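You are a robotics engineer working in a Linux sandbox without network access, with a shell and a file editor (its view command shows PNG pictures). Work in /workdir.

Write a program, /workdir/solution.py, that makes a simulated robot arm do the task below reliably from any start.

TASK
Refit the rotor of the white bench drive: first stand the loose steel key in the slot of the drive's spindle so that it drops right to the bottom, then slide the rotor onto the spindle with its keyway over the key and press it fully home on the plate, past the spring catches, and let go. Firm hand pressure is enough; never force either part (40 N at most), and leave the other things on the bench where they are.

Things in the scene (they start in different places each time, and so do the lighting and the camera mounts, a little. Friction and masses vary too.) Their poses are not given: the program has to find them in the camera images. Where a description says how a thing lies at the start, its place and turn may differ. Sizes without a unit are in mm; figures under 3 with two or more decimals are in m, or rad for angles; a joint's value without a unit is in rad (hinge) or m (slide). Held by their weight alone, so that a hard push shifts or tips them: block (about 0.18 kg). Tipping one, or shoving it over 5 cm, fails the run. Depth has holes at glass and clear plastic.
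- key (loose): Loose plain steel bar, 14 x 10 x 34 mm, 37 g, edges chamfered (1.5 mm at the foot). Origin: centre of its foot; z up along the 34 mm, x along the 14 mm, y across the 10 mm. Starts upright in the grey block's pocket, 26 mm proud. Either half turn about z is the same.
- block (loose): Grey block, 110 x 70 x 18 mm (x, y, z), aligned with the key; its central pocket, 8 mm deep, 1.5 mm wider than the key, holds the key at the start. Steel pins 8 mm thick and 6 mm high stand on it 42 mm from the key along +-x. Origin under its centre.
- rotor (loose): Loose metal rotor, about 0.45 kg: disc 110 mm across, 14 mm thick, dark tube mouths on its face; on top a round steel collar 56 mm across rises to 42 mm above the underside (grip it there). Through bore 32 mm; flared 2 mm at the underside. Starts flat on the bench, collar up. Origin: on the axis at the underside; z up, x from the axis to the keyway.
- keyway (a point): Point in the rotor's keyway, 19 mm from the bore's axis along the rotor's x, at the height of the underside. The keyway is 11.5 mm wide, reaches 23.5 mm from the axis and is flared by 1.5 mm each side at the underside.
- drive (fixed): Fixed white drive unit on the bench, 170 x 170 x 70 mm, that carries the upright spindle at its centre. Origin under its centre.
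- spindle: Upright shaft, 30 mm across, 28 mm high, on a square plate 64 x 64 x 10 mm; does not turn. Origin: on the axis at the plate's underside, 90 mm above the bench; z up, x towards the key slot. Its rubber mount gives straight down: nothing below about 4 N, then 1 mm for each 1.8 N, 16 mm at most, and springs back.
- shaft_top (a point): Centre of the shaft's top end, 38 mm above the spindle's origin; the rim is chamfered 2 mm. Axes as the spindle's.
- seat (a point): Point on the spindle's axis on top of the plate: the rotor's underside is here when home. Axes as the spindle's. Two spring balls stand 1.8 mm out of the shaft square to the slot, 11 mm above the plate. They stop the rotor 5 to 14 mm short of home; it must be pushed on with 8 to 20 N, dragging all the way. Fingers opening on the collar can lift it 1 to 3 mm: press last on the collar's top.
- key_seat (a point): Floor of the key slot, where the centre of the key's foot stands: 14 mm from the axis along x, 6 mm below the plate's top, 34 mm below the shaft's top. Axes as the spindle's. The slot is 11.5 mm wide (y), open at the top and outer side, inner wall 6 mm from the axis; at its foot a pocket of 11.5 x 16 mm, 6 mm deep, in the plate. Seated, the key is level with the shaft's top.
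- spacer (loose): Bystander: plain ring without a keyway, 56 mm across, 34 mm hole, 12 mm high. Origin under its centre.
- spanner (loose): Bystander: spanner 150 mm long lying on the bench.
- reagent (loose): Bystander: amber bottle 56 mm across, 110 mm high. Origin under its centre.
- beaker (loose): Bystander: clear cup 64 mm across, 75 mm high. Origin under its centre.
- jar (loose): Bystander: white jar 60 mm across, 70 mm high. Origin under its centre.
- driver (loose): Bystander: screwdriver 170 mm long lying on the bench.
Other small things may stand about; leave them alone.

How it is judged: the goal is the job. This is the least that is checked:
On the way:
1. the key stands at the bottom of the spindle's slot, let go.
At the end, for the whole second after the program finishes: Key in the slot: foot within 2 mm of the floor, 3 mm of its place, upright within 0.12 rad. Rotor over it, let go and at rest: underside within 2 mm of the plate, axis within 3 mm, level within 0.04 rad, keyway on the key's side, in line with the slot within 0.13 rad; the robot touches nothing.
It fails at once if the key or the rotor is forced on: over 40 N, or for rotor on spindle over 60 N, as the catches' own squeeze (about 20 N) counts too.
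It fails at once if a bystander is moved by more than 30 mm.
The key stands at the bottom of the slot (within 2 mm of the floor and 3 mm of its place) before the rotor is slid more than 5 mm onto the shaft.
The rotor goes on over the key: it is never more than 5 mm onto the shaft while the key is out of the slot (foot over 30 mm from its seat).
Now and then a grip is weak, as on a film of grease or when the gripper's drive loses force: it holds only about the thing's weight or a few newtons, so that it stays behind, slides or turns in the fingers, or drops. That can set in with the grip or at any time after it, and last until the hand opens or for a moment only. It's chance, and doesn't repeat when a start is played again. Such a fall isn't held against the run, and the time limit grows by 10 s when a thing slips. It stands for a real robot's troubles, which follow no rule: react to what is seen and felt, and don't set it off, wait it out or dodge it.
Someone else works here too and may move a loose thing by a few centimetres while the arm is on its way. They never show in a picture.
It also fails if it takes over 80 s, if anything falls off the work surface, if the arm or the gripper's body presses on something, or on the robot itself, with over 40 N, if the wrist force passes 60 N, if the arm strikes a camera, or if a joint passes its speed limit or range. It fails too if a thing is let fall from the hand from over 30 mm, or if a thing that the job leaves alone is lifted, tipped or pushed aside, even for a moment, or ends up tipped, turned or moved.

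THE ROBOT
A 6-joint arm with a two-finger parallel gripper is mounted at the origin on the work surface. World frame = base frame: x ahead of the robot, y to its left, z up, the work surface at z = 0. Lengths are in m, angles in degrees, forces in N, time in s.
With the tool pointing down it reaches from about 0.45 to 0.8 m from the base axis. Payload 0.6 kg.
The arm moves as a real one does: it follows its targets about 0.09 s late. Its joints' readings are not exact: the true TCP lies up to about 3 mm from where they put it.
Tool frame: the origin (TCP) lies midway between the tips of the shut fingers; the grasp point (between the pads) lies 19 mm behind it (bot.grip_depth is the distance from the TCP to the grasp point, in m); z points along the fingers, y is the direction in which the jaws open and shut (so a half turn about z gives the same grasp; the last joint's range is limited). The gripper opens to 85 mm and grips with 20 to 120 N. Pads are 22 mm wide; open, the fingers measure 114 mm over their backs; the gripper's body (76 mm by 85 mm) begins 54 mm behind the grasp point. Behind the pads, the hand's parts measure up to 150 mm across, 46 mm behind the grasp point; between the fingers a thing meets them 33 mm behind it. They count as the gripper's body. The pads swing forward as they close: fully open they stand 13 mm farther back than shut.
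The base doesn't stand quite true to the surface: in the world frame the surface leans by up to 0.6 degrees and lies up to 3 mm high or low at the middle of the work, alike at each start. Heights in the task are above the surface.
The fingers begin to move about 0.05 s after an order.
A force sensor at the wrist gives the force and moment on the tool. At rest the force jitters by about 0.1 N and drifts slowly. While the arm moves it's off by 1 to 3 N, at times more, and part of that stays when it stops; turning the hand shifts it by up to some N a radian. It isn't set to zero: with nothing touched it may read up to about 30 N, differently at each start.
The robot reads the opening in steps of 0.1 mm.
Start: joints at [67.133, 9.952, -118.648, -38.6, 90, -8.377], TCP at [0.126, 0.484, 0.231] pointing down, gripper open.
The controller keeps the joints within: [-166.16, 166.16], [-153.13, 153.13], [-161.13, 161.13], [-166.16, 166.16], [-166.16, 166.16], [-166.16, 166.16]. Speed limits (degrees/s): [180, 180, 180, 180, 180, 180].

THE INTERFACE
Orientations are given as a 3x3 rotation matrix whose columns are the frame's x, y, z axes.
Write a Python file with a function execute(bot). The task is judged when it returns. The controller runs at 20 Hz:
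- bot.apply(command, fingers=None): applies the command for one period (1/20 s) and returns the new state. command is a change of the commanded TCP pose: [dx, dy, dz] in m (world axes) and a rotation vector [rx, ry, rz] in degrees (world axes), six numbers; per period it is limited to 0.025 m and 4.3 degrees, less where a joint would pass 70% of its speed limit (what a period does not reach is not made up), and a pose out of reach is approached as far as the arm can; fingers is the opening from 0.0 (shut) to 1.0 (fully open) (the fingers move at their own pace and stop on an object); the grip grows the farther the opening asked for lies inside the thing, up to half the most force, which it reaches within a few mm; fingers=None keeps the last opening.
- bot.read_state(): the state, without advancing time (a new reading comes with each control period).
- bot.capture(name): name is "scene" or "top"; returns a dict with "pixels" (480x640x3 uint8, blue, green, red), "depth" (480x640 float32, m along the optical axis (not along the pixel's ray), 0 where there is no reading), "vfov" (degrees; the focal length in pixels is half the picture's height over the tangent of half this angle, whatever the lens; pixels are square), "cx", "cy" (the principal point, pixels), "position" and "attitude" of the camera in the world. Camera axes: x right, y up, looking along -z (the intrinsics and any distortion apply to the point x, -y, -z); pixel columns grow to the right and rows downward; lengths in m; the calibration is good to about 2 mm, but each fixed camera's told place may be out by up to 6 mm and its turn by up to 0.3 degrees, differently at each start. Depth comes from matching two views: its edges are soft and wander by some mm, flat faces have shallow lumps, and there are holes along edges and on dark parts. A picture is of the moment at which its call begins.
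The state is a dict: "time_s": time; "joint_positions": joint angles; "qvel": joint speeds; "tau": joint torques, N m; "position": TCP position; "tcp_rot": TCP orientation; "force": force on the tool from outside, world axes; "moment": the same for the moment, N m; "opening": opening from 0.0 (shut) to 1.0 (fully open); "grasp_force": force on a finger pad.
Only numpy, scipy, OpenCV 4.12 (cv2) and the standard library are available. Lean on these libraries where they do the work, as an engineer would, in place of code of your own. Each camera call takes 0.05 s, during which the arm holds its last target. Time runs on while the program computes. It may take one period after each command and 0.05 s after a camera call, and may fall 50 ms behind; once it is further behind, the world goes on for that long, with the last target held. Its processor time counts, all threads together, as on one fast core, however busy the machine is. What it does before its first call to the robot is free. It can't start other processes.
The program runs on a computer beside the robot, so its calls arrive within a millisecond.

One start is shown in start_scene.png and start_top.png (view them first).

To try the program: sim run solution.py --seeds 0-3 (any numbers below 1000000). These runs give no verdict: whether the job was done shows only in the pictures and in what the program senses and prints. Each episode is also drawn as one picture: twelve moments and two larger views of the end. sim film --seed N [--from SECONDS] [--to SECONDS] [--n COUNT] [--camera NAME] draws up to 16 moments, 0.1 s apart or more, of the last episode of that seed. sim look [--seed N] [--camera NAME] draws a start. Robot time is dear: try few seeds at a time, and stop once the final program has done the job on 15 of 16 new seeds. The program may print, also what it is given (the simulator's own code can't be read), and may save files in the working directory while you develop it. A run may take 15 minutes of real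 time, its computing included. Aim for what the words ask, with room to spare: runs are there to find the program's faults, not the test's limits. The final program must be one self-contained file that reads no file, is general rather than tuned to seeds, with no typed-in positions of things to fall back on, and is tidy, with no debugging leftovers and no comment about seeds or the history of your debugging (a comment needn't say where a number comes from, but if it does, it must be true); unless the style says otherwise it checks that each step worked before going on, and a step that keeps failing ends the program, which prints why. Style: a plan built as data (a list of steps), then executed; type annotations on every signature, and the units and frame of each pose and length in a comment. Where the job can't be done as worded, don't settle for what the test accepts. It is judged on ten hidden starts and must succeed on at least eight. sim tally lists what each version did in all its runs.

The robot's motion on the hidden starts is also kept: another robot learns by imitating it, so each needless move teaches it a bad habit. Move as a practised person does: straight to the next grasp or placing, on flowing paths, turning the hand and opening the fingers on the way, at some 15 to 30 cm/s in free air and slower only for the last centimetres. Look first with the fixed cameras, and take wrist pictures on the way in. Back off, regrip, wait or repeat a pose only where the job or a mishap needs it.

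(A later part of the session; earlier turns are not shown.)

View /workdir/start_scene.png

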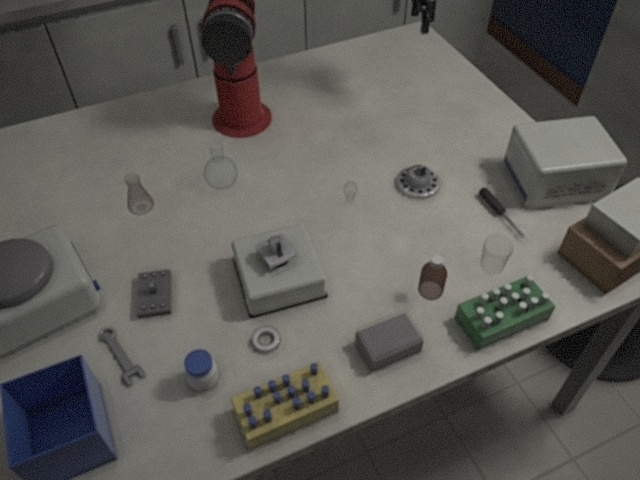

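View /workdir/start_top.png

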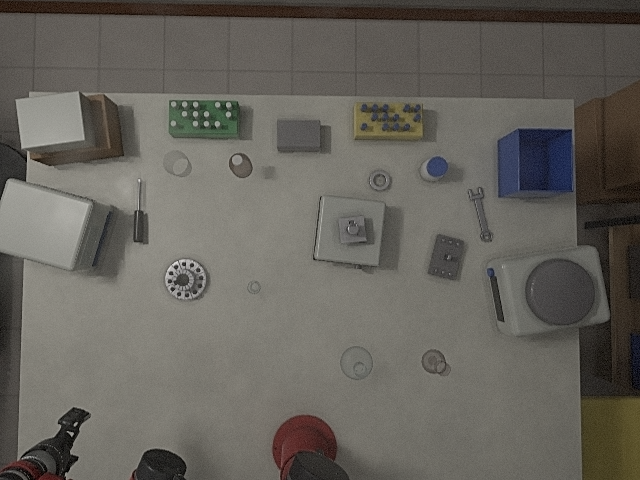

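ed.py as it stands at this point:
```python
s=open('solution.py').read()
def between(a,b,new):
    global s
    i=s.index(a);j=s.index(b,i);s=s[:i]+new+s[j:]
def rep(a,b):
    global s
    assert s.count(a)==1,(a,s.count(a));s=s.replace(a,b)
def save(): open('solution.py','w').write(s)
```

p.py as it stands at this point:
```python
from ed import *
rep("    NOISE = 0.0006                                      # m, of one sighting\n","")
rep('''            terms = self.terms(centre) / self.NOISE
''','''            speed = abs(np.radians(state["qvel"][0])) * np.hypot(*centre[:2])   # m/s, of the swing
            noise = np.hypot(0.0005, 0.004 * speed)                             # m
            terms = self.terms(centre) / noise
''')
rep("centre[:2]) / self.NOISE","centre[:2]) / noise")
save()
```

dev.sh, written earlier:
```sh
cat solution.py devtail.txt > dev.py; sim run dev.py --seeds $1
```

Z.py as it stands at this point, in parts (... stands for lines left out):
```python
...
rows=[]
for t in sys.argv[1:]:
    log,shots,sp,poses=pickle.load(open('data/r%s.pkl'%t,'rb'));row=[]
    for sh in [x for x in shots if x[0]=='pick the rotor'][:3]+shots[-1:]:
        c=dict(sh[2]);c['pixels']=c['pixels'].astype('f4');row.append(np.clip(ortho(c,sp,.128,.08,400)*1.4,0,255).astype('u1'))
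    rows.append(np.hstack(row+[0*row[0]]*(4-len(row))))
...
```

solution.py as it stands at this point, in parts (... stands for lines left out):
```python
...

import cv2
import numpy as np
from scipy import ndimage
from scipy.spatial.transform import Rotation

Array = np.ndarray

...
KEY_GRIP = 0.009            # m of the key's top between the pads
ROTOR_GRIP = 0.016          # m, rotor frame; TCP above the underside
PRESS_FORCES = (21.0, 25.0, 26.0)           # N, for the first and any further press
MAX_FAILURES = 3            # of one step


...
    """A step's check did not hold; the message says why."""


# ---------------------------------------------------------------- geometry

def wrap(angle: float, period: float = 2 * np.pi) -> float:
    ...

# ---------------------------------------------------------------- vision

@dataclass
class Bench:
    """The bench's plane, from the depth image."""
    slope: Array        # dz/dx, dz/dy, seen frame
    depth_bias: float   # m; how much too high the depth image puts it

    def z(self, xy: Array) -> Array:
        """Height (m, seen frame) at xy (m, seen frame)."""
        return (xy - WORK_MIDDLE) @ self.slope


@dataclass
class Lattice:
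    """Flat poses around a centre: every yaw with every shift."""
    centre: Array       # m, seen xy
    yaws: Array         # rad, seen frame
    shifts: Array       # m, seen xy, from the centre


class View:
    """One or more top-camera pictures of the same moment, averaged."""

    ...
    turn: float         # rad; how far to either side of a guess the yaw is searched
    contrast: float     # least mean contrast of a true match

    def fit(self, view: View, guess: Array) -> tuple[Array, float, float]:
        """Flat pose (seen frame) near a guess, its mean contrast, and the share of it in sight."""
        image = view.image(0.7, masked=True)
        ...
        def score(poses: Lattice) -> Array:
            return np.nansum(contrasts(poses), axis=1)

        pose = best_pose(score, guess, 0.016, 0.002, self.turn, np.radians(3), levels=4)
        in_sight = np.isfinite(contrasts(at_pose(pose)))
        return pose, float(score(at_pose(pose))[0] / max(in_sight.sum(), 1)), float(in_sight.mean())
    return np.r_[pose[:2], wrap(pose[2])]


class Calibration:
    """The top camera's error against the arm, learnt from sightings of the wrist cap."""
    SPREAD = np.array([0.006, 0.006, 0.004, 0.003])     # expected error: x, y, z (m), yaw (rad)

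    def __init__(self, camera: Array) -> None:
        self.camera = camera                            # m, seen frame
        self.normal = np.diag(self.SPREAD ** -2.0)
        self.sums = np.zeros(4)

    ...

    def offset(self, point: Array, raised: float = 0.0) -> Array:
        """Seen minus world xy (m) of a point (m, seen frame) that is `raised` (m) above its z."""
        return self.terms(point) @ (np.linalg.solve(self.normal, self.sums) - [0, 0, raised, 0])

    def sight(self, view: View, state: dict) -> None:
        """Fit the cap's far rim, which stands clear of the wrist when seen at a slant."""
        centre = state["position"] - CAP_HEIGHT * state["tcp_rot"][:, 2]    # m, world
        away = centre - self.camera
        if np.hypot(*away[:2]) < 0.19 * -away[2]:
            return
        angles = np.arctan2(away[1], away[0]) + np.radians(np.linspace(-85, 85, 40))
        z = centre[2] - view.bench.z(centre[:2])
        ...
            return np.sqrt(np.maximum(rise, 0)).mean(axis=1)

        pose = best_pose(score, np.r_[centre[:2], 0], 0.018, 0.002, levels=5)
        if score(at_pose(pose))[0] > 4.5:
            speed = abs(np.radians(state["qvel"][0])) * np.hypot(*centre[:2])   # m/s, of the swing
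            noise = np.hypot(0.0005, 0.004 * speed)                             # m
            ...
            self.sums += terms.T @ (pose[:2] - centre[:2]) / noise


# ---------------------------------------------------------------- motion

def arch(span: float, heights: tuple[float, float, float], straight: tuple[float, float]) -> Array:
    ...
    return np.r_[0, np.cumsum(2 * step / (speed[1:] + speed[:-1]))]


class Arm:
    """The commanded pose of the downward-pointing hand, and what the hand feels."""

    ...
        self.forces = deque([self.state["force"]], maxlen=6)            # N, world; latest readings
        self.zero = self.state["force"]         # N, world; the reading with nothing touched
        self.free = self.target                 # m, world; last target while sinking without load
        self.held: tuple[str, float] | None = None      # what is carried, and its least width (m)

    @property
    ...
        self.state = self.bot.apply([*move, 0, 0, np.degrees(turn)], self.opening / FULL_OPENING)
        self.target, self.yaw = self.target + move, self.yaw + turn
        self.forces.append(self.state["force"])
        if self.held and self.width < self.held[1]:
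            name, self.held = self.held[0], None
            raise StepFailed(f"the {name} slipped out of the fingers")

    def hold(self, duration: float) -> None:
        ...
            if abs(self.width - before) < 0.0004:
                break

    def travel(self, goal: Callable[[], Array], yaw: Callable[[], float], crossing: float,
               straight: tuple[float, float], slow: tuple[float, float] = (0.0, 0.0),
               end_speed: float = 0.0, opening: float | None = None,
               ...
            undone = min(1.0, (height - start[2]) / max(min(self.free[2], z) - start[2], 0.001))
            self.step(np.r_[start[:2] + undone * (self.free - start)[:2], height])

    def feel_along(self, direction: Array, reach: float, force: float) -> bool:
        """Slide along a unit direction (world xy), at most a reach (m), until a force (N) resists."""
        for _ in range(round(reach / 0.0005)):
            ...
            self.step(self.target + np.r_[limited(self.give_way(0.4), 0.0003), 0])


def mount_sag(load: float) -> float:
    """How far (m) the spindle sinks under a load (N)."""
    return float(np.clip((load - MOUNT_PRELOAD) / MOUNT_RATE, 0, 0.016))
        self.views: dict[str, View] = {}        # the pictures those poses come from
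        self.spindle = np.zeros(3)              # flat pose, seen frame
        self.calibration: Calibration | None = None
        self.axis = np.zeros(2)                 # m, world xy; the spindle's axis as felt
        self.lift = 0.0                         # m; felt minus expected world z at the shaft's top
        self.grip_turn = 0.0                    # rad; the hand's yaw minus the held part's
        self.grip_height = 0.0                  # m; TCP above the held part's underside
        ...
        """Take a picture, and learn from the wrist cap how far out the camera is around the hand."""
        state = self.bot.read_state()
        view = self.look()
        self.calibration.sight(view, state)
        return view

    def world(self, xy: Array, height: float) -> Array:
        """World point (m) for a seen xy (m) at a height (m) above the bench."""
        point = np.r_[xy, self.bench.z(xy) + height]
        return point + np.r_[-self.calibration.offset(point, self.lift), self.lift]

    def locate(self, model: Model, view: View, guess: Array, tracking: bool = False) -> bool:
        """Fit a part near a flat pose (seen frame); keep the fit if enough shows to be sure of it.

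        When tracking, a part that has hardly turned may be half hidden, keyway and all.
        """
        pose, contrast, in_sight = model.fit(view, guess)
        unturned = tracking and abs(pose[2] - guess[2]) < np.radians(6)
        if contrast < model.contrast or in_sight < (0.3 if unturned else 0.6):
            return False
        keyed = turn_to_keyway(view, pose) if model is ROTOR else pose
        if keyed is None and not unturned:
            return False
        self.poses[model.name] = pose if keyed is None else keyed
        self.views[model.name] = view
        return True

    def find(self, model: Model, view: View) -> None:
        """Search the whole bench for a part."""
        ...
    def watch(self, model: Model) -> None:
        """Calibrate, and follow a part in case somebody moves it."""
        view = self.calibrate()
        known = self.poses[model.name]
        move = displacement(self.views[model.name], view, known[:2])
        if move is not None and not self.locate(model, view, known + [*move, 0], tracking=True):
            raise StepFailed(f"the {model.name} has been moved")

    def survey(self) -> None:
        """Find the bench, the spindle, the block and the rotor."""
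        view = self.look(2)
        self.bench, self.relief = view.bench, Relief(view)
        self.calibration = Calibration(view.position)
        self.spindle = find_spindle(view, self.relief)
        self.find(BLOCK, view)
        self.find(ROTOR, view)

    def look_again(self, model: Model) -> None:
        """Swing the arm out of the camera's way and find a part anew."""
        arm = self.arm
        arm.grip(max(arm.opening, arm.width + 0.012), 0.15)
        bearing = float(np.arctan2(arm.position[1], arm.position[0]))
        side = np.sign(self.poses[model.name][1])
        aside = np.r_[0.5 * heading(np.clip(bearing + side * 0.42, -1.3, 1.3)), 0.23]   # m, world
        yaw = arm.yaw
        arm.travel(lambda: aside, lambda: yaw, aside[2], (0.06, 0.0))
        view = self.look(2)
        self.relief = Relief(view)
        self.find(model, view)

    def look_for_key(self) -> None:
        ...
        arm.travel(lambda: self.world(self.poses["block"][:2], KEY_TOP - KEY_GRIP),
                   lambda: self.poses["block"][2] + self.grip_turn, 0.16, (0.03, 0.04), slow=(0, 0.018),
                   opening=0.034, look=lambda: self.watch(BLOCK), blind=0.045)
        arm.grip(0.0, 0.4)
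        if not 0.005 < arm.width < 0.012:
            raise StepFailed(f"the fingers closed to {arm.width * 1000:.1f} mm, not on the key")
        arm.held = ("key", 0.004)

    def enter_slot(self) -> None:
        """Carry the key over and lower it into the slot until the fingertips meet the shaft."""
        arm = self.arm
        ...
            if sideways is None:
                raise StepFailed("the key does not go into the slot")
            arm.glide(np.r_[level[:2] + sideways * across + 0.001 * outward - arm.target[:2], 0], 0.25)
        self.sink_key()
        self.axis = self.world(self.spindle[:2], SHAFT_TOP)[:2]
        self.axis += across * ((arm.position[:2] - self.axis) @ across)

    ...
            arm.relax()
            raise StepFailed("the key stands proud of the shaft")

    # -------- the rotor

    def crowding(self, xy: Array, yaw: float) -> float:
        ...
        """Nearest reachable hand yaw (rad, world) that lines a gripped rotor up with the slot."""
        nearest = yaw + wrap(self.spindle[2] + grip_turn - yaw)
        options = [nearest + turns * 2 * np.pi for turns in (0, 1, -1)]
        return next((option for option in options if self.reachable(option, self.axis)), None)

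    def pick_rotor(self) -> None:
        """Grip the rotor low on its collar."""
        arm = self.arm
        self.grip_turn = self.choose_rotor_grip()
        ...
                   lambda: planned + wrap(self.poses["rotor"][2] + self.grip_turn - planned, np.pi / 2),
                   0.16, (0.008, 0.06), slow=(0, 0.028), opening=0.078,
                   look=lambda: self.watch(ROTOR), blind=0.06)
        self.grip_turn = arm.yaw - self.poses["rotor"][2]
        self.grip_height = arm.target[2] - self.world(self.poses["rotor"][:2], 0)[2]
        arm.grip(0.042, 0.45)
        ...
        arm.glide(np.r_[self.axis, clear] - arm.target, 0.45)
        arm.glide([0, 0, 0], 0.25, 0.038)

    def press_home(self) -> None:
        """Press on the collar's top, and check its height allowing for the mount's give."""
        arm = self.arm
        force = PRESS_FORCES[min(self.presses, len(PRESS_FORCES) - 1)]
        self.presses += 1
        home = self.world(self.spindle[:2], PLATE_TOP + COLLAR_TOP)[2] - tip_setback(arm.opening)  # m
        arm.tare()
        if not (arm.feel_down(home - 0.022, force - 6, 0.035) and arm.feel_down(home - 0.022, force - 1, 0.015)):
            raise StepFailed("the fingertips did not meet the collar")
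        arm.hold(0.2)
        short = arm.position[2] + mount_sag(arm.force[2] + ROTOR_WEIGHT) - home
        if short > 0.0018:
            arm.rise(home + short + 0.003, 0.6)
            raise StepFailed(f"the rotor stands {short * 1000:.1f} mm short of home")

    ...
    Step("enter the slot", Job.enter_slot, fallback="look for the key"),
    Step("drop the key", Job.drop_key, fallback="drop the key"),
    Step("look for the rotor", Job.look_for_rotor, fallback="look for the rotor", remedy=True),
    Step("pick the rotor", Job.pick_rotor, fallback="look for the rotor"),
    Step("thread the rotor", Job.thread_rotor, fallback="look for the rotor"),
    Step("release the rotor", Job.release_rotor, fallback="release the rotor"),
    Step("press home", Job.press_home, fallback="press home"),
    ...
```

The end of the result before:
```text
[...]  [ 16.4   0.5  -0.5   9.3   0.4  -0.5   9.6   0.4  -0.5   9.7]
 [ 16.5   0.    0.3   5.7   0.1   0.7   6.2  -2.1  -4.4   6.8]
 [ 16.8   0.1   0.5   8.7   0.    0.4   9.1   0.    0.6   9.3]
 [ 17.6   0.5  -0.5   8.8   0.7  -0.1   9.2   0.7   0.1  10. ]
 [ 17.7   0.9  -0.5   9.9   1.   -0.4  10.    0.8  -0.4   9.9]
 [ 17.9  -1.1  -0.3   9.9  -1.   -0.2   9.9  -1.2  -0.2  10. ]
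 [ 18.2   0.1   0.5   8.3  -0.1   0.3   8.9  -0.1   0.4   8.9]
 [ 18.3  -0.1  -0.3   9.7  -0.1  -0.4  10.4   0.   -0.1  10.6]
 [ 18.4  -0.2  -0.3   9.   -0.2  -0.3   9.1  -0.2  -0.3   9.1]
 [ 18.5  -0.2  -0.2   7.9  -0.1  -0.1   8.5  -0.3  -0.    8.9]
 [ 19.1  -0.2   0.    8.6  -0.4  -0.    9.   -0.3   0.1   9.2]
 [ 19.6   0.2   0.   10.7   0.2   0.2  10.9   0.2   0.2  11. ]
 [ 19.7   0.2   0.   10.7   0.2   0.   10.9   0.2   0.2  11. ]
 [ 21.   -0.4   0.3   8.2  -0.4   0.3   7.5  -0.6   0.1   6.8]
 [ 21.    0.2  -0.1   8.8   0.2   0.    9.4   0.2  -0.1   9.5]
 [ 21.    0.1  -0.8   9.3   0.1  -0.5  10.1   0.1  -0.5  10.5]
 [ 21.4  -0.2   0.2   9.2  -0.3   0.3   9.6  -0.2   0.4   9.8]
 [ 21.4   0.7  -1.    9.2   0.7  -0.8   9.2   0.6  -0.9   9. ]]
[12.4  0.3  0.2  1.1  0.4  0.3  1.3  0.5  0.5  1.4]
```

```bash
cd /workdir; cat > p.py <<'E'
from ed import *
import ed
rep('from scipy import ndimage\n','from scipy import ndimage\nfrom scipy.optimize import least_squares\n')
between('        self.normal = np.diag','    def terms','''        self.error = np.zeros(4)
        self.equations = np.c_[np.diag(1 / self.SPREAD), np.zeros(4)]   # rows of [terms, value] / noise

''')
rep('(np.linalg.solve(self.normal, self.sums) - [0, 0, raised, 0])','(self.error - [0, 0, raised, 0])')
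rep('''        if np.hypot(*away[:2]) < 0.19 * -away[2]:
''','''        slant = np.hypot(*away[:2]) / -away[2]
        if slant < 0.1:
''')
between('        if score(at_pose(pose))[0] > 4.5:','# ---------------------------------------------------------------- motion','''        if score(at_pose(pose))[0] < (4.5 if slant > 0.19 else 6.5):
            return
        speed = abs(np.radians(state["qvel"][0])) * np.hypot(*centre[:2])   # m/s, of the swing
        noise = np.hypot(0.0004 if slant > 0.19 else 0.0008, 0.003 * speed)  # m
        self.equations = np.r_[self.equations, np.c_[self.terms(centre), pose[:2] - centre[:2]] / noise]
        terms, values = self.equations[:, :4], self.equations[:, 4]
        self.error = least_squares(lambda error: terms @ error - values, np.linalg.lstsq(terms, values, rcond=None)[0],
                                   lambda error: terms.copy(), loss="soft_l1", f_scale=1.5, x_scale=self.SPREAD).x


''')
rep('''    def fit(self, view: View, guess: Array) -> tuple[Array, float, float]:''','''    def fit(self, view: View, guess: Array, turning: bool = True) -> tuple[Array, float, float]:''')
rep('0.016, 0.002, self.turn, np','0.016, 0.002, self.turn * turning, np')
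rep('''class Calibration:''','''def slot_shade(view: View, spindle: Array) -> float | None:
    """Log brightness of the slot's mouth less that of the shaft's top; None if the arm is in the way.

    spindle: flat pose, seen frame.
    """
    pose, image = at_pose(spindle), view.image(0.5)
    if view.sample(view.height, pose, ring(0.03, SHAFT_TOP, MOUTH_ANGLES)).max() > SHAFT_TOP + 0.03:
        return None
    mouth, shaft = (np.array([(x, y, SHAFT_TOP) for x in xs for y in (-0.002, 0, 0.002)])
                    for xs in ((0.010, 0.012, 0.014), (-0.006, -0.003, 0)))
    return float(view.sample(image, pose, mouth).mean() - view.sample(image, pose, shaft).mean())


class Calibration:''')
rep('''class Arm:''','''@dataclass
class Load:
    """A part in the fingers."""
    name: str
    least_width: float  # m; a narrower gap means that it is gone
    origin: Array       # m, world; the TCP when it was gripped
    yaw: float          # rad, world; the hand's yaw then


class Arm:''')
between('        self.held: tuple','\n    @property','        self.held: Load | None = None\n')
rep('''self.width < self.held[1]:
            name, self.held = self.held[0], None
            raise StepFailed(''','''self.width < self.held.least_width:
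            name, self.held = self.held.name, None
            raise Slipped(''')
rep('''# ---------------------------------------------------------------- geometry''','''class Slipped(StepFailed):
    """The held part has left the fingers."""


# ---------------------------------------------------------------- geometry''')
rep('MAX_FAILURES =','FIRM_GRIP = 20.0            # N on a pad; less is a weak grip\nMAX_FAILURES =')
rep('''    def travel(self''','''    def grasp(self, name: str, width: float, duration: float) -> None:
        """Close in a time (s) on a part of a width (m), a second time if the grip feels weak."""
        for _ in range(2):
            self.grip(max(0.0, width - 0.014), duration)
            if abs(self.width - (width - 0.001)) > 0.004:
                raise StepFailed(f"the fingers closed to {self.width * 1000:.1f} mm, not on the {name}")
            if self.state["grasp_force"] > FIRM_GRIP:
                self.held = Load(name, max(width - 0.008, 0.003), self.target, self.yaw)
                return
            self.grip(width + 0.012, 0.2)
        raise StepFailed(f"the grip on the {name} stays weak")

    def put_back(self) -> None:
        """Set the held part down where it was taken from."""
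        load = self.held
        above = load.origin + [0, 0, 0.012]     # m, world
        if np.linalg.norm((self.target - above)[:2]) > 0.02:
            self.travel(lambda: above, lambda: load.yaw, 0.185, (0.03, 0.07), slow=(0.02, 0.02))
        elif self.target[2] > above[2]:
            self.glide(above - self.target, 0.3 + 8 * (self.target[2] - above[2]))
        self.held = None
        self.hold(0.15)
        self.tare()
        self.feel_down(load.origin[2] + 0.002, 3.0)

    def travel(self''')
rep('''            if pause:
''','''            if (self.held and self.state["grasp_force"] < FIRM_GRIP
                    and np.linalg.norm((self.target - start)[:2]) < 0.01 and start is self.held.origin):
                raise StepFailed(f"the grip on the {self.held.name} went weak on lifting")
            if pause:
''')
between('    def feel_along','def mount_sag','''    def feel_along(self, direction: Array, reach: float, force: float) -> None:
        """Slide along a unit direction (world xy) until a force (N) resists or a reach (m) is used."""
        for _ in range(round(reach / 0.0005)):
            sideways = self.give_way(0.6)
            sideways += (0.0005 - sideways @ direction) * direction
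            self.step(self.target + np.r_[sideways, 0])
            if all((self.zero - self.forces[k])[:2] @ direction > force for k in (-1, -2)):
                return

    def relax(self) -> None:
        """Give way until next to no force is left."""
        for _ in range(14):
            if all(np.linalg.norm((self.forces[k] - self.zero)[:2]) < 0.7 for k in (-1, -2)):
                return
            self.step(self.target + np.r_[limited(self.give_way(0.2), 0.0003), 0])

    def wait_until_above(self, z: float) -> None:
        """Hold until the lagging TCP has risen past a world z (m)."""
        for _ in range(8):
            if self.position[2] > z:
                return
            self.hold(PERIOD)


''')
between('        self.axis = np.zeros(2)','        self.lift =','''        self.shades: list[float] = []           # the slot's mouth in each picture that shows it
        self.felt = np.zeros(2)                 # m, world xy; where the key hung in the slot
''')
rep('''        self.calibration.sight(view, state)
        return view''','''        self.calibration.sight(view, state)
        return view

    def note_slot(self, view: View) -> None:
        """Record how dark the slot's mouth is, if the picture shows it."""
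        shade = slot_shade(view, self.spindle)
        if shade is not None:
            self.shades.append(shade)''')
between('        pose, contrast, in_sight = model.fit(view, guess)','        self.views[model.name] = view','''        pose, contrast, in_sight = model.fit(view, guess)
        if contrast < model.contrast or in_sight < 0.3:
            return False
        whole = None if in_sight < 0.6 else turn_to_keyway(view, pose) if model is ROTOR else pose
        if whole is not None:
            self.poses[model.name] = whole
        elif tracking and abs(pose[2] - guess[2]) < np.radians(5):
            self.poses[model.name] = model.fit(view, guess, turning=False)[0]
        else:
            return False
''')
rep('''        known = self.poses[model.name]
''','''        self.note_slot(view)
        known = self.poses[model.name]
''')
rep('''        self.find(BLOCK, view)''','''        self.empty_shade = slot_shade(view, self.spindle)
        self.find(BLOCK, view)''')
rep('''        self.shades: list''','''        self.empty_shade = 0.0                  # of the slot's mouth without the key
        self.shades: list''')
between('    def look_again','        view = self.look(2)\n        self.relief = Relief','''    def look_again(self, model: Model) -> None:
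        """Put back what is held, swing the arm out of the camera's way and find a part anew."""
        arm = self.arm
        if arm.held:
            arm.put_back()
        if arm.opening < arm.width:
            arm.grip(min(arm.width + 0.016, FULL_OPENING), 0.25)
        bearing = float(np.arctan2(arm.position[1], arm.position[0]))       # rad, world
        swing = np.clip(bearing + 0.42 * np.sign(self.poses[model.name][1]), -1.3, 1.3) - bearing
        aside, yaw = np.r_[0.5 * heading(bearing + swing), 0.23], arm.yaw + swing   # m and rad, world
        arm.travel(lambda: aside, lambda: yaw, aside[2], (0.06, 0.0))
''')
between('        arm.grip(0.0, 0.4)','    def enter_slot','''        arm.grasp("key", 0.010, 0.4)

''')
between('        self.sink_key()\n        self.axis','    # -------- the rotor','''        self.feel_shaft_top()

    def feel_shaft_top(self) -> None:
        """Touch the shaft with the fingertips to learn its height, and rise just clear of it."""
        arm = self.arm
        expected = self.world(self.spindle[:2], SHAFT_TOP)[2]       # m, world z
        if not (arm.feel_down(expected + 0.006, 4.0) or arm.feel_down(expected - 0.008, 3.0, 0.015)):
            raise StepFailed("the fingertips did not meet the shaft")
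        top = arm.position[2] + mount_sag(arm.force[2])             # m, world z
        if abs(top - expected) > 0.007:
            raise StepFailed("the key is stuck part of the way into the slot")
        self.lift += top - expected
        arm.rise(top + 0.0025, 0.2)
        arm.wait_until_above(top + 0.0014)

    def drop_key(self) -> None:
        """Bring the key to the slot's inner wall, which leads into the pocket, and let it drop.

        Shutting the fingers over the shaft then shows whether it stands proud.
        """
        arm = self.arm
        arm.held = None
        arm.feel_along(-heading(self.spindle[2]), 0.008, 1.0)
        arm.relax()
        self.felt = arm.position[:2]
        arm.grip(0.015, 0.25)
        arm.grip(0.001, 0.15)
        if arm.width > 0.0035:
            arm.glide([0, 0, 0.0015], 0.15)
            raise StepFailed("the key stands proud of the shaft")
        self.shades.clear()

    def check_key(self) -> None:
        """See in the latest picture of the spindle that the key's top fills the slot."""
        if not self.shades:
            raise StepFailed("the arm hid the spindle in every picture")
        if self.shades[-1] < self.empty_shade / 2:
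            raise StepFailed("the key is not standing in the slot")

''')
rep("self.reachable(option, self.axis)","self.reachable(option, self.spindle[:2])")
rep('''    def pick_rotor(self) -> None:
        """Grip the rotor low on its collar."""''','''    def reach_rotor(self) -> None:
        """Bring the open fingers down around the rotor's collar."""''')
between('        self.grip_turn = arm.yaw - self.poses["rotor"][2]','    def press_home','''
    def grip_rotor(self) -> None:
        """Grip the collar, and note how the rotor sits in the hand."""
        arm, rotor = self.arm, self.poses["rotor"]
        self.grip_turn = arm.yaw - rotor[2]
        self.grip_height = arm.target[2] - self.world(rotor[:2], 0)[2]
        arm.grasp("rotor", 0.056, 0.45)

    def thread_rotor(self) -> None:
        """Carry the rotor over and lower it on shaft and key until the catches stop it."""
        arm = self.arm
        yaw = self.final_yaw(arm.yaw, self.grip_turn)
        if yaw is None:
            raise StepFailed("the wrist cannot turn the keyway to the slot")
        outward, across = heading(self.spindle[2]), heading(self.spindle[2] + np.pi / 2)
        level = self.world(self.spindle[:2], SHAFT_TOP + self.grip_height)  # m, world; TCP at first contact
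        level[:2] += across * ((self.felt - level[:2]) @ across)
        level[:2] += 0.0012 * outward           # the keyway's end has no flare: keep it off the key
        arm.travel(lambda: level + [0, 0, 0.011], lambda: yaw, level[2] + 0.035, (0.07, 0.012),
                   slow=(0.006, 0.008), end_speed=FEEL)
        arm.glide([0, 0, -0.004], 0.2)
        arm.tare()
        for x, y in ((0.003, 0), (0.001, 0.0035), (0.001, -0.0035), (-0.004, 0), (0, 0)):    # m, spindle frame
            if self.slide_on(level[2]):
                return
            arm.rise(level[2] + 0.007, 0.4)
            arm.glide(np.r_[level[:2] + x * outward + y * across - arm.target[:2], 0], 0.25)
        raise StepFailed("the rotor does not go onto the shaft")

    def slide_on(self, level: float) -> bool:
        """Lower the rotor; True if it gets well below the TCP's world z (m) of first contact."""
        arm = self.arm
        try:
            for _ in range(3):
                arm.feel_down(level - 0.034, 7.0)
                if arm.position[2] < level - 0.011:
                    return True
                for _ in range(8):              # on a flare it may yet slide to the middle
                    arm.step(arm.target + np.r_[arm.give_way(0.5), 0])
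                    if arm.force[2] < 4.0:
                        break
                else:
                    return False
        except Slipped:
            return True                         # it slid down the shaft; the press checks its height
        return False

    def release_rotor(self) -> None:
        """Let go, and bring the fingertips over the collar's rim."""
        arm = self.arm
        arm.held = None
        clear = arm.position + [0, 0, COLLAR_TOP + 0.008 - self.grip_height]    # m, world
        arm.grip(0.066, 0.15)
        arm.glide(clear - arm.target, 0.5)
        arm.glide([0, 0, 0], 0.25, 0.038)
        arm.tare()

''')
rep('''- tip_setback(arm.opening)  # m
        arm.tare()
''','''- tip_setback(arm.opening)  # m, world z
''')
rep('home + short + 0.003, 0.6','home + short + 0.005, 0.7')
rep('''    Step("pick the rotor", Job.pick_rotor, fallback="look for the rotor"),
''','''    Step("reach for the rotor", Job.reach_rotor, fallback="look for the rotor"),
    Step("check the key", Job.check_key, fallback="look for the rotor"),
    Step("grip the rotor", Job.grip_rotor, fallback="look for the rotor"),
''')
save()
d=open('devtail.txt').read()
d=d.replace("np.linalg.solve(j.calibration.normal,j.calibration.sums)","j.calibration.error")
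i=d.index('    os_=Job.sink_key');j=d.index('    oms=')
d=d[:i]+'''    osl=Job.slide_on
    def sl(j,l):
        a=j.arm;t=a.target;r=osl(j,l);ex,ey=heading(j.spindle[2]),heading(j.spindle[2]+np.pi/2);d=(a.position-t)[:2]*1e3
        print('      slide',r,'shift %.1f %.1f depth %.1f'%(d@ex,d@ey,(l-a.position[2])*1e3),'shade',round(j.empty_shade,2),np.round(j.shades,2));return r
    Job.slide_on=sl
'''+d[j:]
d=d.replace("j=B.job;print(j.spindle,j.poses,j.bench)","j=B.job;w=[(l[0],round(l[4]['time_s'],2)) for l in B.log if l[3]<l[4]['opening']*.085-.006 and l[4]['grasp_force']<20 and l[0] in('enter the slot','thread the rotor')];print('WEAK',w[:1],w[-1:],len(w))")
open('devtail.txt','w').write(d)
E
python3 p.py; sed -i "s/'pick the rotor'/'reach for the rotor'/" Z.py; sh dev.sh 4,7-11 | cut -c1-170
```

```text
seed 4: ran (26.1 s)
  peaks (forces smoothed over 0.04 s; joint_speed as a share of its limit): {'wrist_N': 22.11, 'joint_speed': 0.36}
  printed:
     0.00 survey             p[124.9 482.5 227.3] yaw75 F[0. 0. 0.] w85.0 g0 off[0. 0. 0. 0.] lift0.0
     3.05 pick the key       p[475.5 273.4  34.9] yaw-26 F[0.2 0.8 0.1] w7.6 g60 off[-1.9  2.8  6.5 -1.5] lift0.0
     6.80 enter the slot     p[582.7  51.2 132.2] yaw-31 F[-0.  -0.   0.4] w7.6 g60 off[-2.1  2.9  6.8 -1.8] lift2.6
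     8.65 drop the key       p[581.   51.9 132.8] yaw-31 F[ 0.1 -0.2  0.6] w1.0 g0 off[-2.1  2.9  6.8 -1.8] lift2.6
    10.95 reach for the rotor p[ 453.  -170.5   20.5] yaw-19 F[ 0.1 -0.1 -0.2] w78.0 g0 off[-2.5  3.1  7.4 -2.9] lift2.6
    10.95 check the key      p[ 453.  -170.5   20.5] yaw-19 F[ 0.1 -0.1 -0.2] w78.0 g0 off[-2.5  3.1  7.4 -2.9] lift2.6
    11.45 grip the rotor     p[ 454.2 -170.9   20.2] yaw-19 F[-0.5  0.6  5.7] w53.8 g65 off[-2.5  3.1  7.4 -2.9] lift2.6
    11.45 thread the rotor   p[ 454.2 -170.9   20.2] yaw-19 F[-0.5  0.6  5.7] w53.8 g65 off[-2.5  3.1  7.4 -2.9] lift2.6
    thread the rotor: the wrist cannot turn the keyway to the slot
    13.90 look for the rotor p[ 356.2 -348.8  229.8] yaw-43 F[ 0.2 -0.1 -1. ] w69.8 g0 off[-2.5  3.1  7.4 -2.9] lift2.6
    16.05 reach for the rotor p[ 454.  -169.6   19.8] yaw-63 F[ 0.   0.3 -0.6] w78.0 g0 off[-2.5  3.5  8.5 -2.8] lift2.6
    16.05 check the key      p[ 454.  -169.6   19.8] yaw-63 F[ 0.   0.3 -0.6] w78.0 g0 off[-2.5  3.5  8.5 -2.8] lift2.6
    16.55 grip the rotor     p[ 455.  -170.2   19.8] yaw-63 F[0.5 0.7 4.2] w53.8 g65 off[-2.5  3.5  8.5 -2.8] lift2.6
          slide True shift 1.2 -2.0 depth 19.5 shade -0.83 [0.06 0.   0.   0.02]
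    21.15 thread the rotor   p[570.7  56.5 126.9] yaw104 F[-2.8 -1.5  7.7] w53.8 g65 off[-2.5  3.5  8.5 -2.8] lift2.6
    22.20 release the rotor  p[570.7  56.1 161.2] yaw104 F[ 0.3 -0.1 -0.4] w44.3 g0 off[-2.5  3.5  8.5 -2.8] lift2.6
          short -0.3 at 26.0 N
    23.70 press home         p[571.4  56.3 130.3] yaw104 F[-2.4 -0.1 21.6] w38.1 g11 off[-2.5  3.5  8.5 -2.8] lift2.6
    24.70 withdraw           p[570.8  56.4 183.2] yaw104 F[ 0.2  0.5 -0.2] w37.9 g0 off[-2.5  3.5  8.5 -2.8] lift2.6
    The key is seated and the rotor is home.
    WEAK [] [] 0
    tag 53361
seed 7: ran (23.67 s, 0.07 s of it while the program computed)
  peaks (forces smoothed over 0.04 s; joint_speed as a share of its limit): {'wrist_N': 5.12, 'joint_speed': 0.24}
  printed:
     0.00 survey             p[124.9 482.5 227.3] yaw75 F[0. 0. 0.] w85.0 g0 off[0. 0. 0. 0.] lift0.0
     2.95 pick the key       p[477.  365.8  33.4] yaw16 F[ 0.1 -0.1  0.5] w7.7 g60 off[-2.1 -1.9  3.4  1. ] lift0.0
     7.80 enter the slot     p[655.2 -54.9 131.8] yaw11 F[0.3 0.1 0.5] w7.7 g60 off[-1.8 -0.9  5.2  2.1] lift1.5
     9.65 drop the key       p[652.9 -55.5 132.6] yaw11 F[-0.2 -0.   0.5] w1.0 g0 off[-1.8 -0.9  5.2  2.1] lift1.5
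    12.30 reach for the rotor p[ 539.1 -394.3   20.6] yaw-53 F[-0.1  0.  -0.3] w78.0 g0 off[-1.3 -1.4  4.2  3.4] lift1.5
    12.30 check the key      p[ 539.1 -394.3   20.6] yaw-53 F[-0.1  0.  -0.3] w78.0 g0 off[-1.3 -1.4  4.2  3.4] lift1.5
    check the key: the arm hid the spindle in every picture
    14.80 look for the rotor p[ 249.4 -433.8  231.3] yaw-77 F[-0.3  0.1  0.2] w85.0 g0 off[-1.3 -1.4  4.2  3.4] lift1.5
    17.25 reach for the rotor p[ 539.4 -394.2   19.6] yaw-53 F[ 0.9 -0.3 -0.2] w78.0 g0 off[-1.3 -1.3  4.3  3.3] lift1.5
    17.25 check the key      p[ 539.4 -394.2   19.6] yaw-53 F[ 0.9 -0.3 -0.2] w78.0 g0 off[-1.3 -1.3  4.3  3.3] lift1.5
    check the key: the arm hid the spindle in every picture
    19.75 look for the rotor p[ 249.2 -433.9  231.3] yaw-77 F[-0.4 -0.1 -0. ] w85.0 g0 off[-1.3 -1.3  4.3  3.3] lift1.5
    22.20 reach for the rotor p[ 539.4 -394.2   19.6] yaw-53 F[0.7 0.4 0.1] w78.0 g0 off[-1.3 -1.3  4.4  3.3] lift1.5
    22.20 check the key      p[ 539.4 -394.2   19.6] yaw-53 F[0.7 0.4 0.1] w78.0 g0 off[-1.3 -1.3  4.4  3.3] lift1.5
    check the key: the arm hid the spindle in every picture
    Stopped: 'check the key' failed 3 times.
    WEAK [] [] 0
    tag 18873
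seed 8: ran (23.2 s)
  peaks (forces smoothed over 0.04 s; joint_speed as a share of its limit): {'wrist_N': 21.99, 'joint_speed': 0.57}; upsets: ['rotor was moved 16 mm at 12.3 s']
  printed:
     0.00 survey             p[124.9 482.5 227.3] yaw75 F[0. 0. 0.] w85.0 g0 off[0. 0. 0. 0.] lift0.0
     5.10 pick the key       p[ 575.3 -380.5   37.5] yaw-11 F[-0.1  0.7  0.5] w7.7 g60 off[-2.6 -1.8 -6.1  0.5] lift0.0
     9.25 enter the slot     p[564.   -5.9 132.5] yaw1 F[-0.4  0.1  0. ] w7.7 g60 off[-2.2 -2.9 -3.9 -0.2] lift2.6
    11.00 drop the key       p[562.4  -6.3 133.1] yaw1 F[ 0.1 -0.2  0.3] w1.0 g0 off[-2.2 -2.9 -3.9 -0.2] lift2.6
    13.80 reach for the rotor p[475.6 334.2  18. ] yaw-71 F[ 1.   0.7 -0.6] w78.0 g0 off[-1.9 -3.9 -1.5 -0.6] lift2.6
    13.80 check the key      p[475.6 334.2  18. ] yaw-71 F[ 1.   0.7 -0.6] w78.0 g0 off[-1.9 -3.9 -1.5 -0.6] lift2.6
    14.30 grip the rotor     p[476.8 334.9  17.8] yaw-71 F[ 0.4 -0.1  4.7] w53.8 g64 off[-1.9 -3.9 -1.5 -0.6] lift2.6
          slide True shift 1.1 0.3 depth 28.8 shade -0.93 [0.01]
    18.50 thread the rotor   p[550.4  -5.9 117.9] yaw1 F[0.2 1.3 7.5] w53.8 g65 off[-1.9 -3.9 -1.5 -0.6] lift2.6
    19.55 release the rotor  p[550.3  -5.8 152.2] yaw1 F[ 0.4 -0.1 -0.4] w44.3 g0 off[-1.9 -3.9 -1.5 -0.6] lift2.6
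          short -0.6 at 26.0 N
    20.80 press home         p[551.1  -6.2 130.3] yaw1 F[-1.9  0.4 21.6] w38.1 g11 off[-1.9 -3.9 -1.5 -0.6] lift2.6
    21.80 withdraw           p[550.3  -5.9 183.1] yaw1 F[-0.2 -0.2 -0.1] w38.1 g0 off[-1.9 -3.9 -1.5 -0.6] lift2.6
    The key is seated and the rotor is home.
    WEAK [] [] 0
    tag 41052
seed 9: ran (28.05 s)
  peaks (forces smoothed over 0.04 s; joint_speed as a share of its limit): {'wrist_N': 21.13, 'joint_speed': 0.35}; upsets: ['rotor was moved 22 mm at 12.7 s']
  printed:
     0.00 survey             p[124.9 482.5 227.3] yaw75 F[0. 0. 0.] w85.0 g0 off[0. 0. 0. 0.] lift0.0
     5.05 pick the key       p[ 521.  -392.7   37.2] yaw32 F[-0.2 -0.2  0.5] w7.7 g60 off[ 4.4  5.2 -3.   1.2] lift0.0
     9.25 enter the slot     p[670.6 -55.6 132.6] yaw32 F[0.2 0.  0.2] w7.1 g61 off[ 4.9  3.9 -0.2  0.2] lift2.6
    11.10 drop the key       p[669.2 -57.  133.5] yaw32 F[0.2 0.1 0.3] w1.0 g0 off[ 4.9  3.9 -0.2  0.2] lift2.6
    12.85 reach for the rotor p[505.3 273.7 155.2] yaw63 F[ 0.2 -0.6  0.6] w78.0 g0 off[ 6.1  2.6  3.3 -2.6] lift2.6
    reach for the rotor: the rotor has been moved
    15.05 look for the rotor p[287.7 409.  230.5] yaw87 F[0.1 0.7 0.3] w85.0 g0 off[ 6.1  2.6  3.3 -2.6] lift2.6
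    17.15 reach for the rotor p[455.7 318.8  17.8] yaw69 F[ 0.2 -0.4 -1.1] w78.0 g0 off[ 5.7  3.1  1.8 -1.9] lift2.6
    17.15 check the key      p[455.7 318.8  17.8] yaw69 F[ 0.2 -0.4 -1.1] w78.0 g0 off[ 5.7  3.1  1.8 -1.9] lift2.6
    17.65 grip the rotor     p[456.8 319.6  17.9] yaw69 F[ 0.7 -0.3  2.8] w53.8 g65 off[ 5.7  3.1  1.8 -1.9] lift2.6
          slide True shift -0.0 -0.1 depth 19.0 shade -0.5 [0.07]
    23.05 thread the rotor   p[658.7 -64.3 128. ] yaw-148 F[-2.9 -0.   7.3] w53.8 g65 off[ 5.7  3.1  1.8 -1.9] lift2.6
    24.10 release the rotor  p[658.8 -64.2 162.5] yaw-148 F[-0.2  0.2 -0.1] w44.3 g0 off[ 5.7  3.1  1.8 -1.9] lift2.6
          short 0.1 at 25.6 N
    25.65 press home         p[659.1 -64.  131.5] yaw-148 F[-2.1 -0.1 21.2] w38.1 g11 off[ 5.7  3.1  1.8 -1.9] lift2.6
    26.65 withdraw           p[658.8 -64.4 184. ] yaw-148 F[-0.1  0.1  0.3] w38.1 g0 off[ 5.7  3.1  1.8 -1.9] lift2.6
    The key is seated and the rotor is home.
    WEAK [('enter the slot', 8.2)] [('enter the slot', 8.25)] 2
    tag 40421
seed 10: stopped at 11.05 s: the program stopped with an error, or used up its computing time (11.05 s)
  peaks (forces smoothed over 0.04 s; joint_speed as a share of its limit): {'wrist_N': 5.36, 'joint_speed': 0.42}
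  printed:
    Traceback (most recent call last):
      File "/workdir/dev.py", line 1070, in execute
        try: _exec(B)
             ~~~~~^^^
      File "/workdir/dev.py", line 1022, in execute
        step.action(job)
        ~~~~~~~~~~~^^^^^
      File "/workdir/dev.py", line 1054, in w
        try: return act(j)
                    ~~~^^^
      File "/workdir/dev.py", line 869, in check_key
        if self.shades[-1] < self.empty_shade / 2:
                             ~~~~~~~~~~~~~~~~~^~~
    TypeError: unsupported operand type(s) for /: 'NoneType' and 'int'
     0.00 survey             p[124.9 482.5 227.3] yaw75 F[0. 0. 0.] w85.0 g0 off[0. 0. 0. 0.] lift0.0
     2.85 pick the key       p[412.9 294.8  35.5] yaw25 F[ 0.3 -0.1  1.3] w7.6 g60 off[0.1 1.3 2.3 0.1] lift0.0
     7.10 enter the slot     p[521.3 -90.4 132.7] yaw10 F[-0.1 -1.8 -0.1] w7.6 g60 off[-0.1  1.4  2.5 -0.1] lift3.1
     8.85 drop the key       p[520.  -90.8 133.4] yaw10 F[-0.4  0.1  0.5] w1.0 g0 off[-0.1  1.4  2.5 -0.1] lift3.1
    10.95 reach for the rotor p[ 501.9 -282.8   20.3] yaw47 F[ 0.4  0.6 -1.1] w78.0 g0 off[-0.3  1.9  4.  -0.1] lift3.1
    10.95 check the key      p[ 501.9 -282.8   20.3] yaw47 F[ 0.4  0.6 -1.1] w78.0 g0 off[-0.3  1.9  4.  -0.1] lift3.1
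    WEAK [] [] 0
    tag 05539
seed 11: stopped at 28.80 s: the program stopped with an error, or used up its computing time (28.8 s)
  peaks (forces smoothed over 0.04 s; joint_speed as a share of its limit): {'wrist_N': 5.82, 'joint_speed': 0.34}
  printed:
    Traceback (most recent call last):
      File "/workdir/dev.py", line 1075, in execute
        _pk.dump((B.log,B.shots,j.spindle,j.poses),open('data/r%s.pkl'%tag,'wb'))
        ~~~~~~~~^^^^^^^^^^^^^^^^^^^^^^^^^^^^^^^^^^^^^^^^^^^^^^^^^^^^^^^^^^^^^^^^^
    OSError: [Errno 27] File too large
     0.00 survey             p[124.9 482.5 227.3] yaw75 F[0. 0. 0.] w85.0 g0 off[0. 0. 0. 0.] lift0.0
     3.00 pick the key       p[496.1 366.1  33.6] yaw34 F[0.  0.2 0.5] w7.7 g60 off[-6.6 -0.3 -0.7  3.1] lift0.0
     7.60 enter the slot     p[ 521.5 -124.4  133. ] yaw-35 F[-0.3 -0.1  0.2] w7.7 g60 off[-6.1  0.6  0.7  4.4] lift2.7
     9.35 drop the key       p[ 521.  -124.1  133.8] yaw-35 F[0.2 0.  0.4] w1.0 g0 off[-6.1  0.6  0.7  4.4] lift2.7
    11.50 reach for the rotor p[ 644.2 -288.    20.4] yaw-44 F[-0.2  0.4 -0.5] w78.0 g0 off[-6.6  0.6  0.8  3. ] lift2.7
    11.50 check the key      p[ 644.2 -288.    20.4] yaw-44 F[-0.2  0.4 -0.5] w78.0 g0 off[-6.6  0.6  0.8  3. ] lift2.7
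    check the key: the arm hid the spindle in every picture
    14.10 look for the rotor p[ 334.9 -372.1  231.5] yaw-68 F[-0.7  0.1 -0.1] w85.0 g0 off[-6.6  0.6  0.8  3. ] lift2.7
    16.60 reach for the rotor p[ 644.6 -287.    22. ] yaw-44 F[ 0.2 -0.1 -0.1] w78.0 g0 off[-6.8  0.1 -0.5  2.5] lift2.7
    16.60 check the key      p[ 644.6 -287.    22. ] yaw-44 F[ 0.2 -0.1 -0.1] w78.0 g0 off[-6.8  0.1 -0.5  2.5] lift2.7
    17.10 grip the rotor     p[ 645.5 -287.4   20.5] yaw-44 F[0.8 0.1 1. ] w53.8 g65 off[-6.8  0.1 -0.5  2.5] lift2.7
    17.10 thread the rotor   p[ 645.5 -287.4   20.5] yaw-44 F[0.8 0.1 1. ] w53.8 g65 off[-6.8  0.1 -0.5  2.5] lift2.7
    thread the rotor: the wrist cannot turn the keyway to the slot
    19.90 look for the rotor p[ 335.  -371.9  231.4] yaw-68 F[-0.4 -0.3 -0.1] w69.8 g0 off[-6.8  0.1 -0.5  2.5] lift2.7
    22.40 reach for the rotor p[ 644.5 -286.9   21.9] yaw-44 F[ 0.3  0.1 -0.4] w78.0 g0 off[-6.8  0.  -0.6  2.3] lift2.7
    22.40 check the key      p[ 644.5 -286.9   21.9] yaw-44 F[ 0.3  0.1 -0.4] w78.0 g0 off[-6.8  0.  -0.6  2.3] lift2.7
    22.90 grip the rotor     p[ 645.2 -287.4   20.6] yaw-44 F[0.7 0.3 1.2] w53.8 g64 off[-6.8  0.  -0.6  2.3] lift2.7
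    22.90 thread the rotor   p[ 645.2 -287.4   20.6] yaw-44 F[0.7 0.3 1.2] w53.8 g64 off[-6.8  0.  -0.6  2.3] lift2.7
    thread the rotor: the wrist cannot turn the keyway to the slot
    25.70 look for the rotor p[ 335.  -371.9  231.4] yaw-68 F[-0.4  0.3 -0.2] w69.8 g0 off[-6.8  0.  -0.6  2.3] lift2.7
    28.20 reach for the rotor p[ 644.7 -287.1   22. ] yaw-44 F[ 0.6 -0.  -0.5] w78.0 g0 off[-6.8  0.  -0.7  2.1] lift2.7
    28.20 check the key      p[ 644.7 -287.1   22. ] yaw-44 F[ 0.6 -0.  -0.5] w78.0 g0 off[-6.8  0.  -0.7  2.1] lift2.7
    28.70 grip the rotor     p[ 645.5 -287.6   20.6] yaw-44 F[1.5 0.4 1. ] w53.8 g64 off[-6.8  0.  -0.7  2.1] lift2.7
    28.70 thread the rotor   p[ 645.5 -287.6   20.6] yaw-44 F[1.5 0.4 1. ] w53.8 g64 off[-6.8  0.  -0.7  2.1] lift2.7
    thread the rotor: the wrist cannot turn the keyway to the slot
    Stopped: 'thread the rotor' failed 3 times.
    WEAK [] [] 0
    tag 06365
seed 4 drawn, picture: /workdir/pics/film_34_4.png
seed 7 drawn, picture: /workdir/pics/film_34_7.png
seed 8 drawn, picture: /workdir/pics/film_34_8.png
seed 9 drawn, picture: /workdir/pics/film_34_9.png
seed 10 drawn, picture: /workdir/pics/film_34_10.png
seed 11 drawn, picture: /workdir/pics/film_34_11.png
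6 run
```

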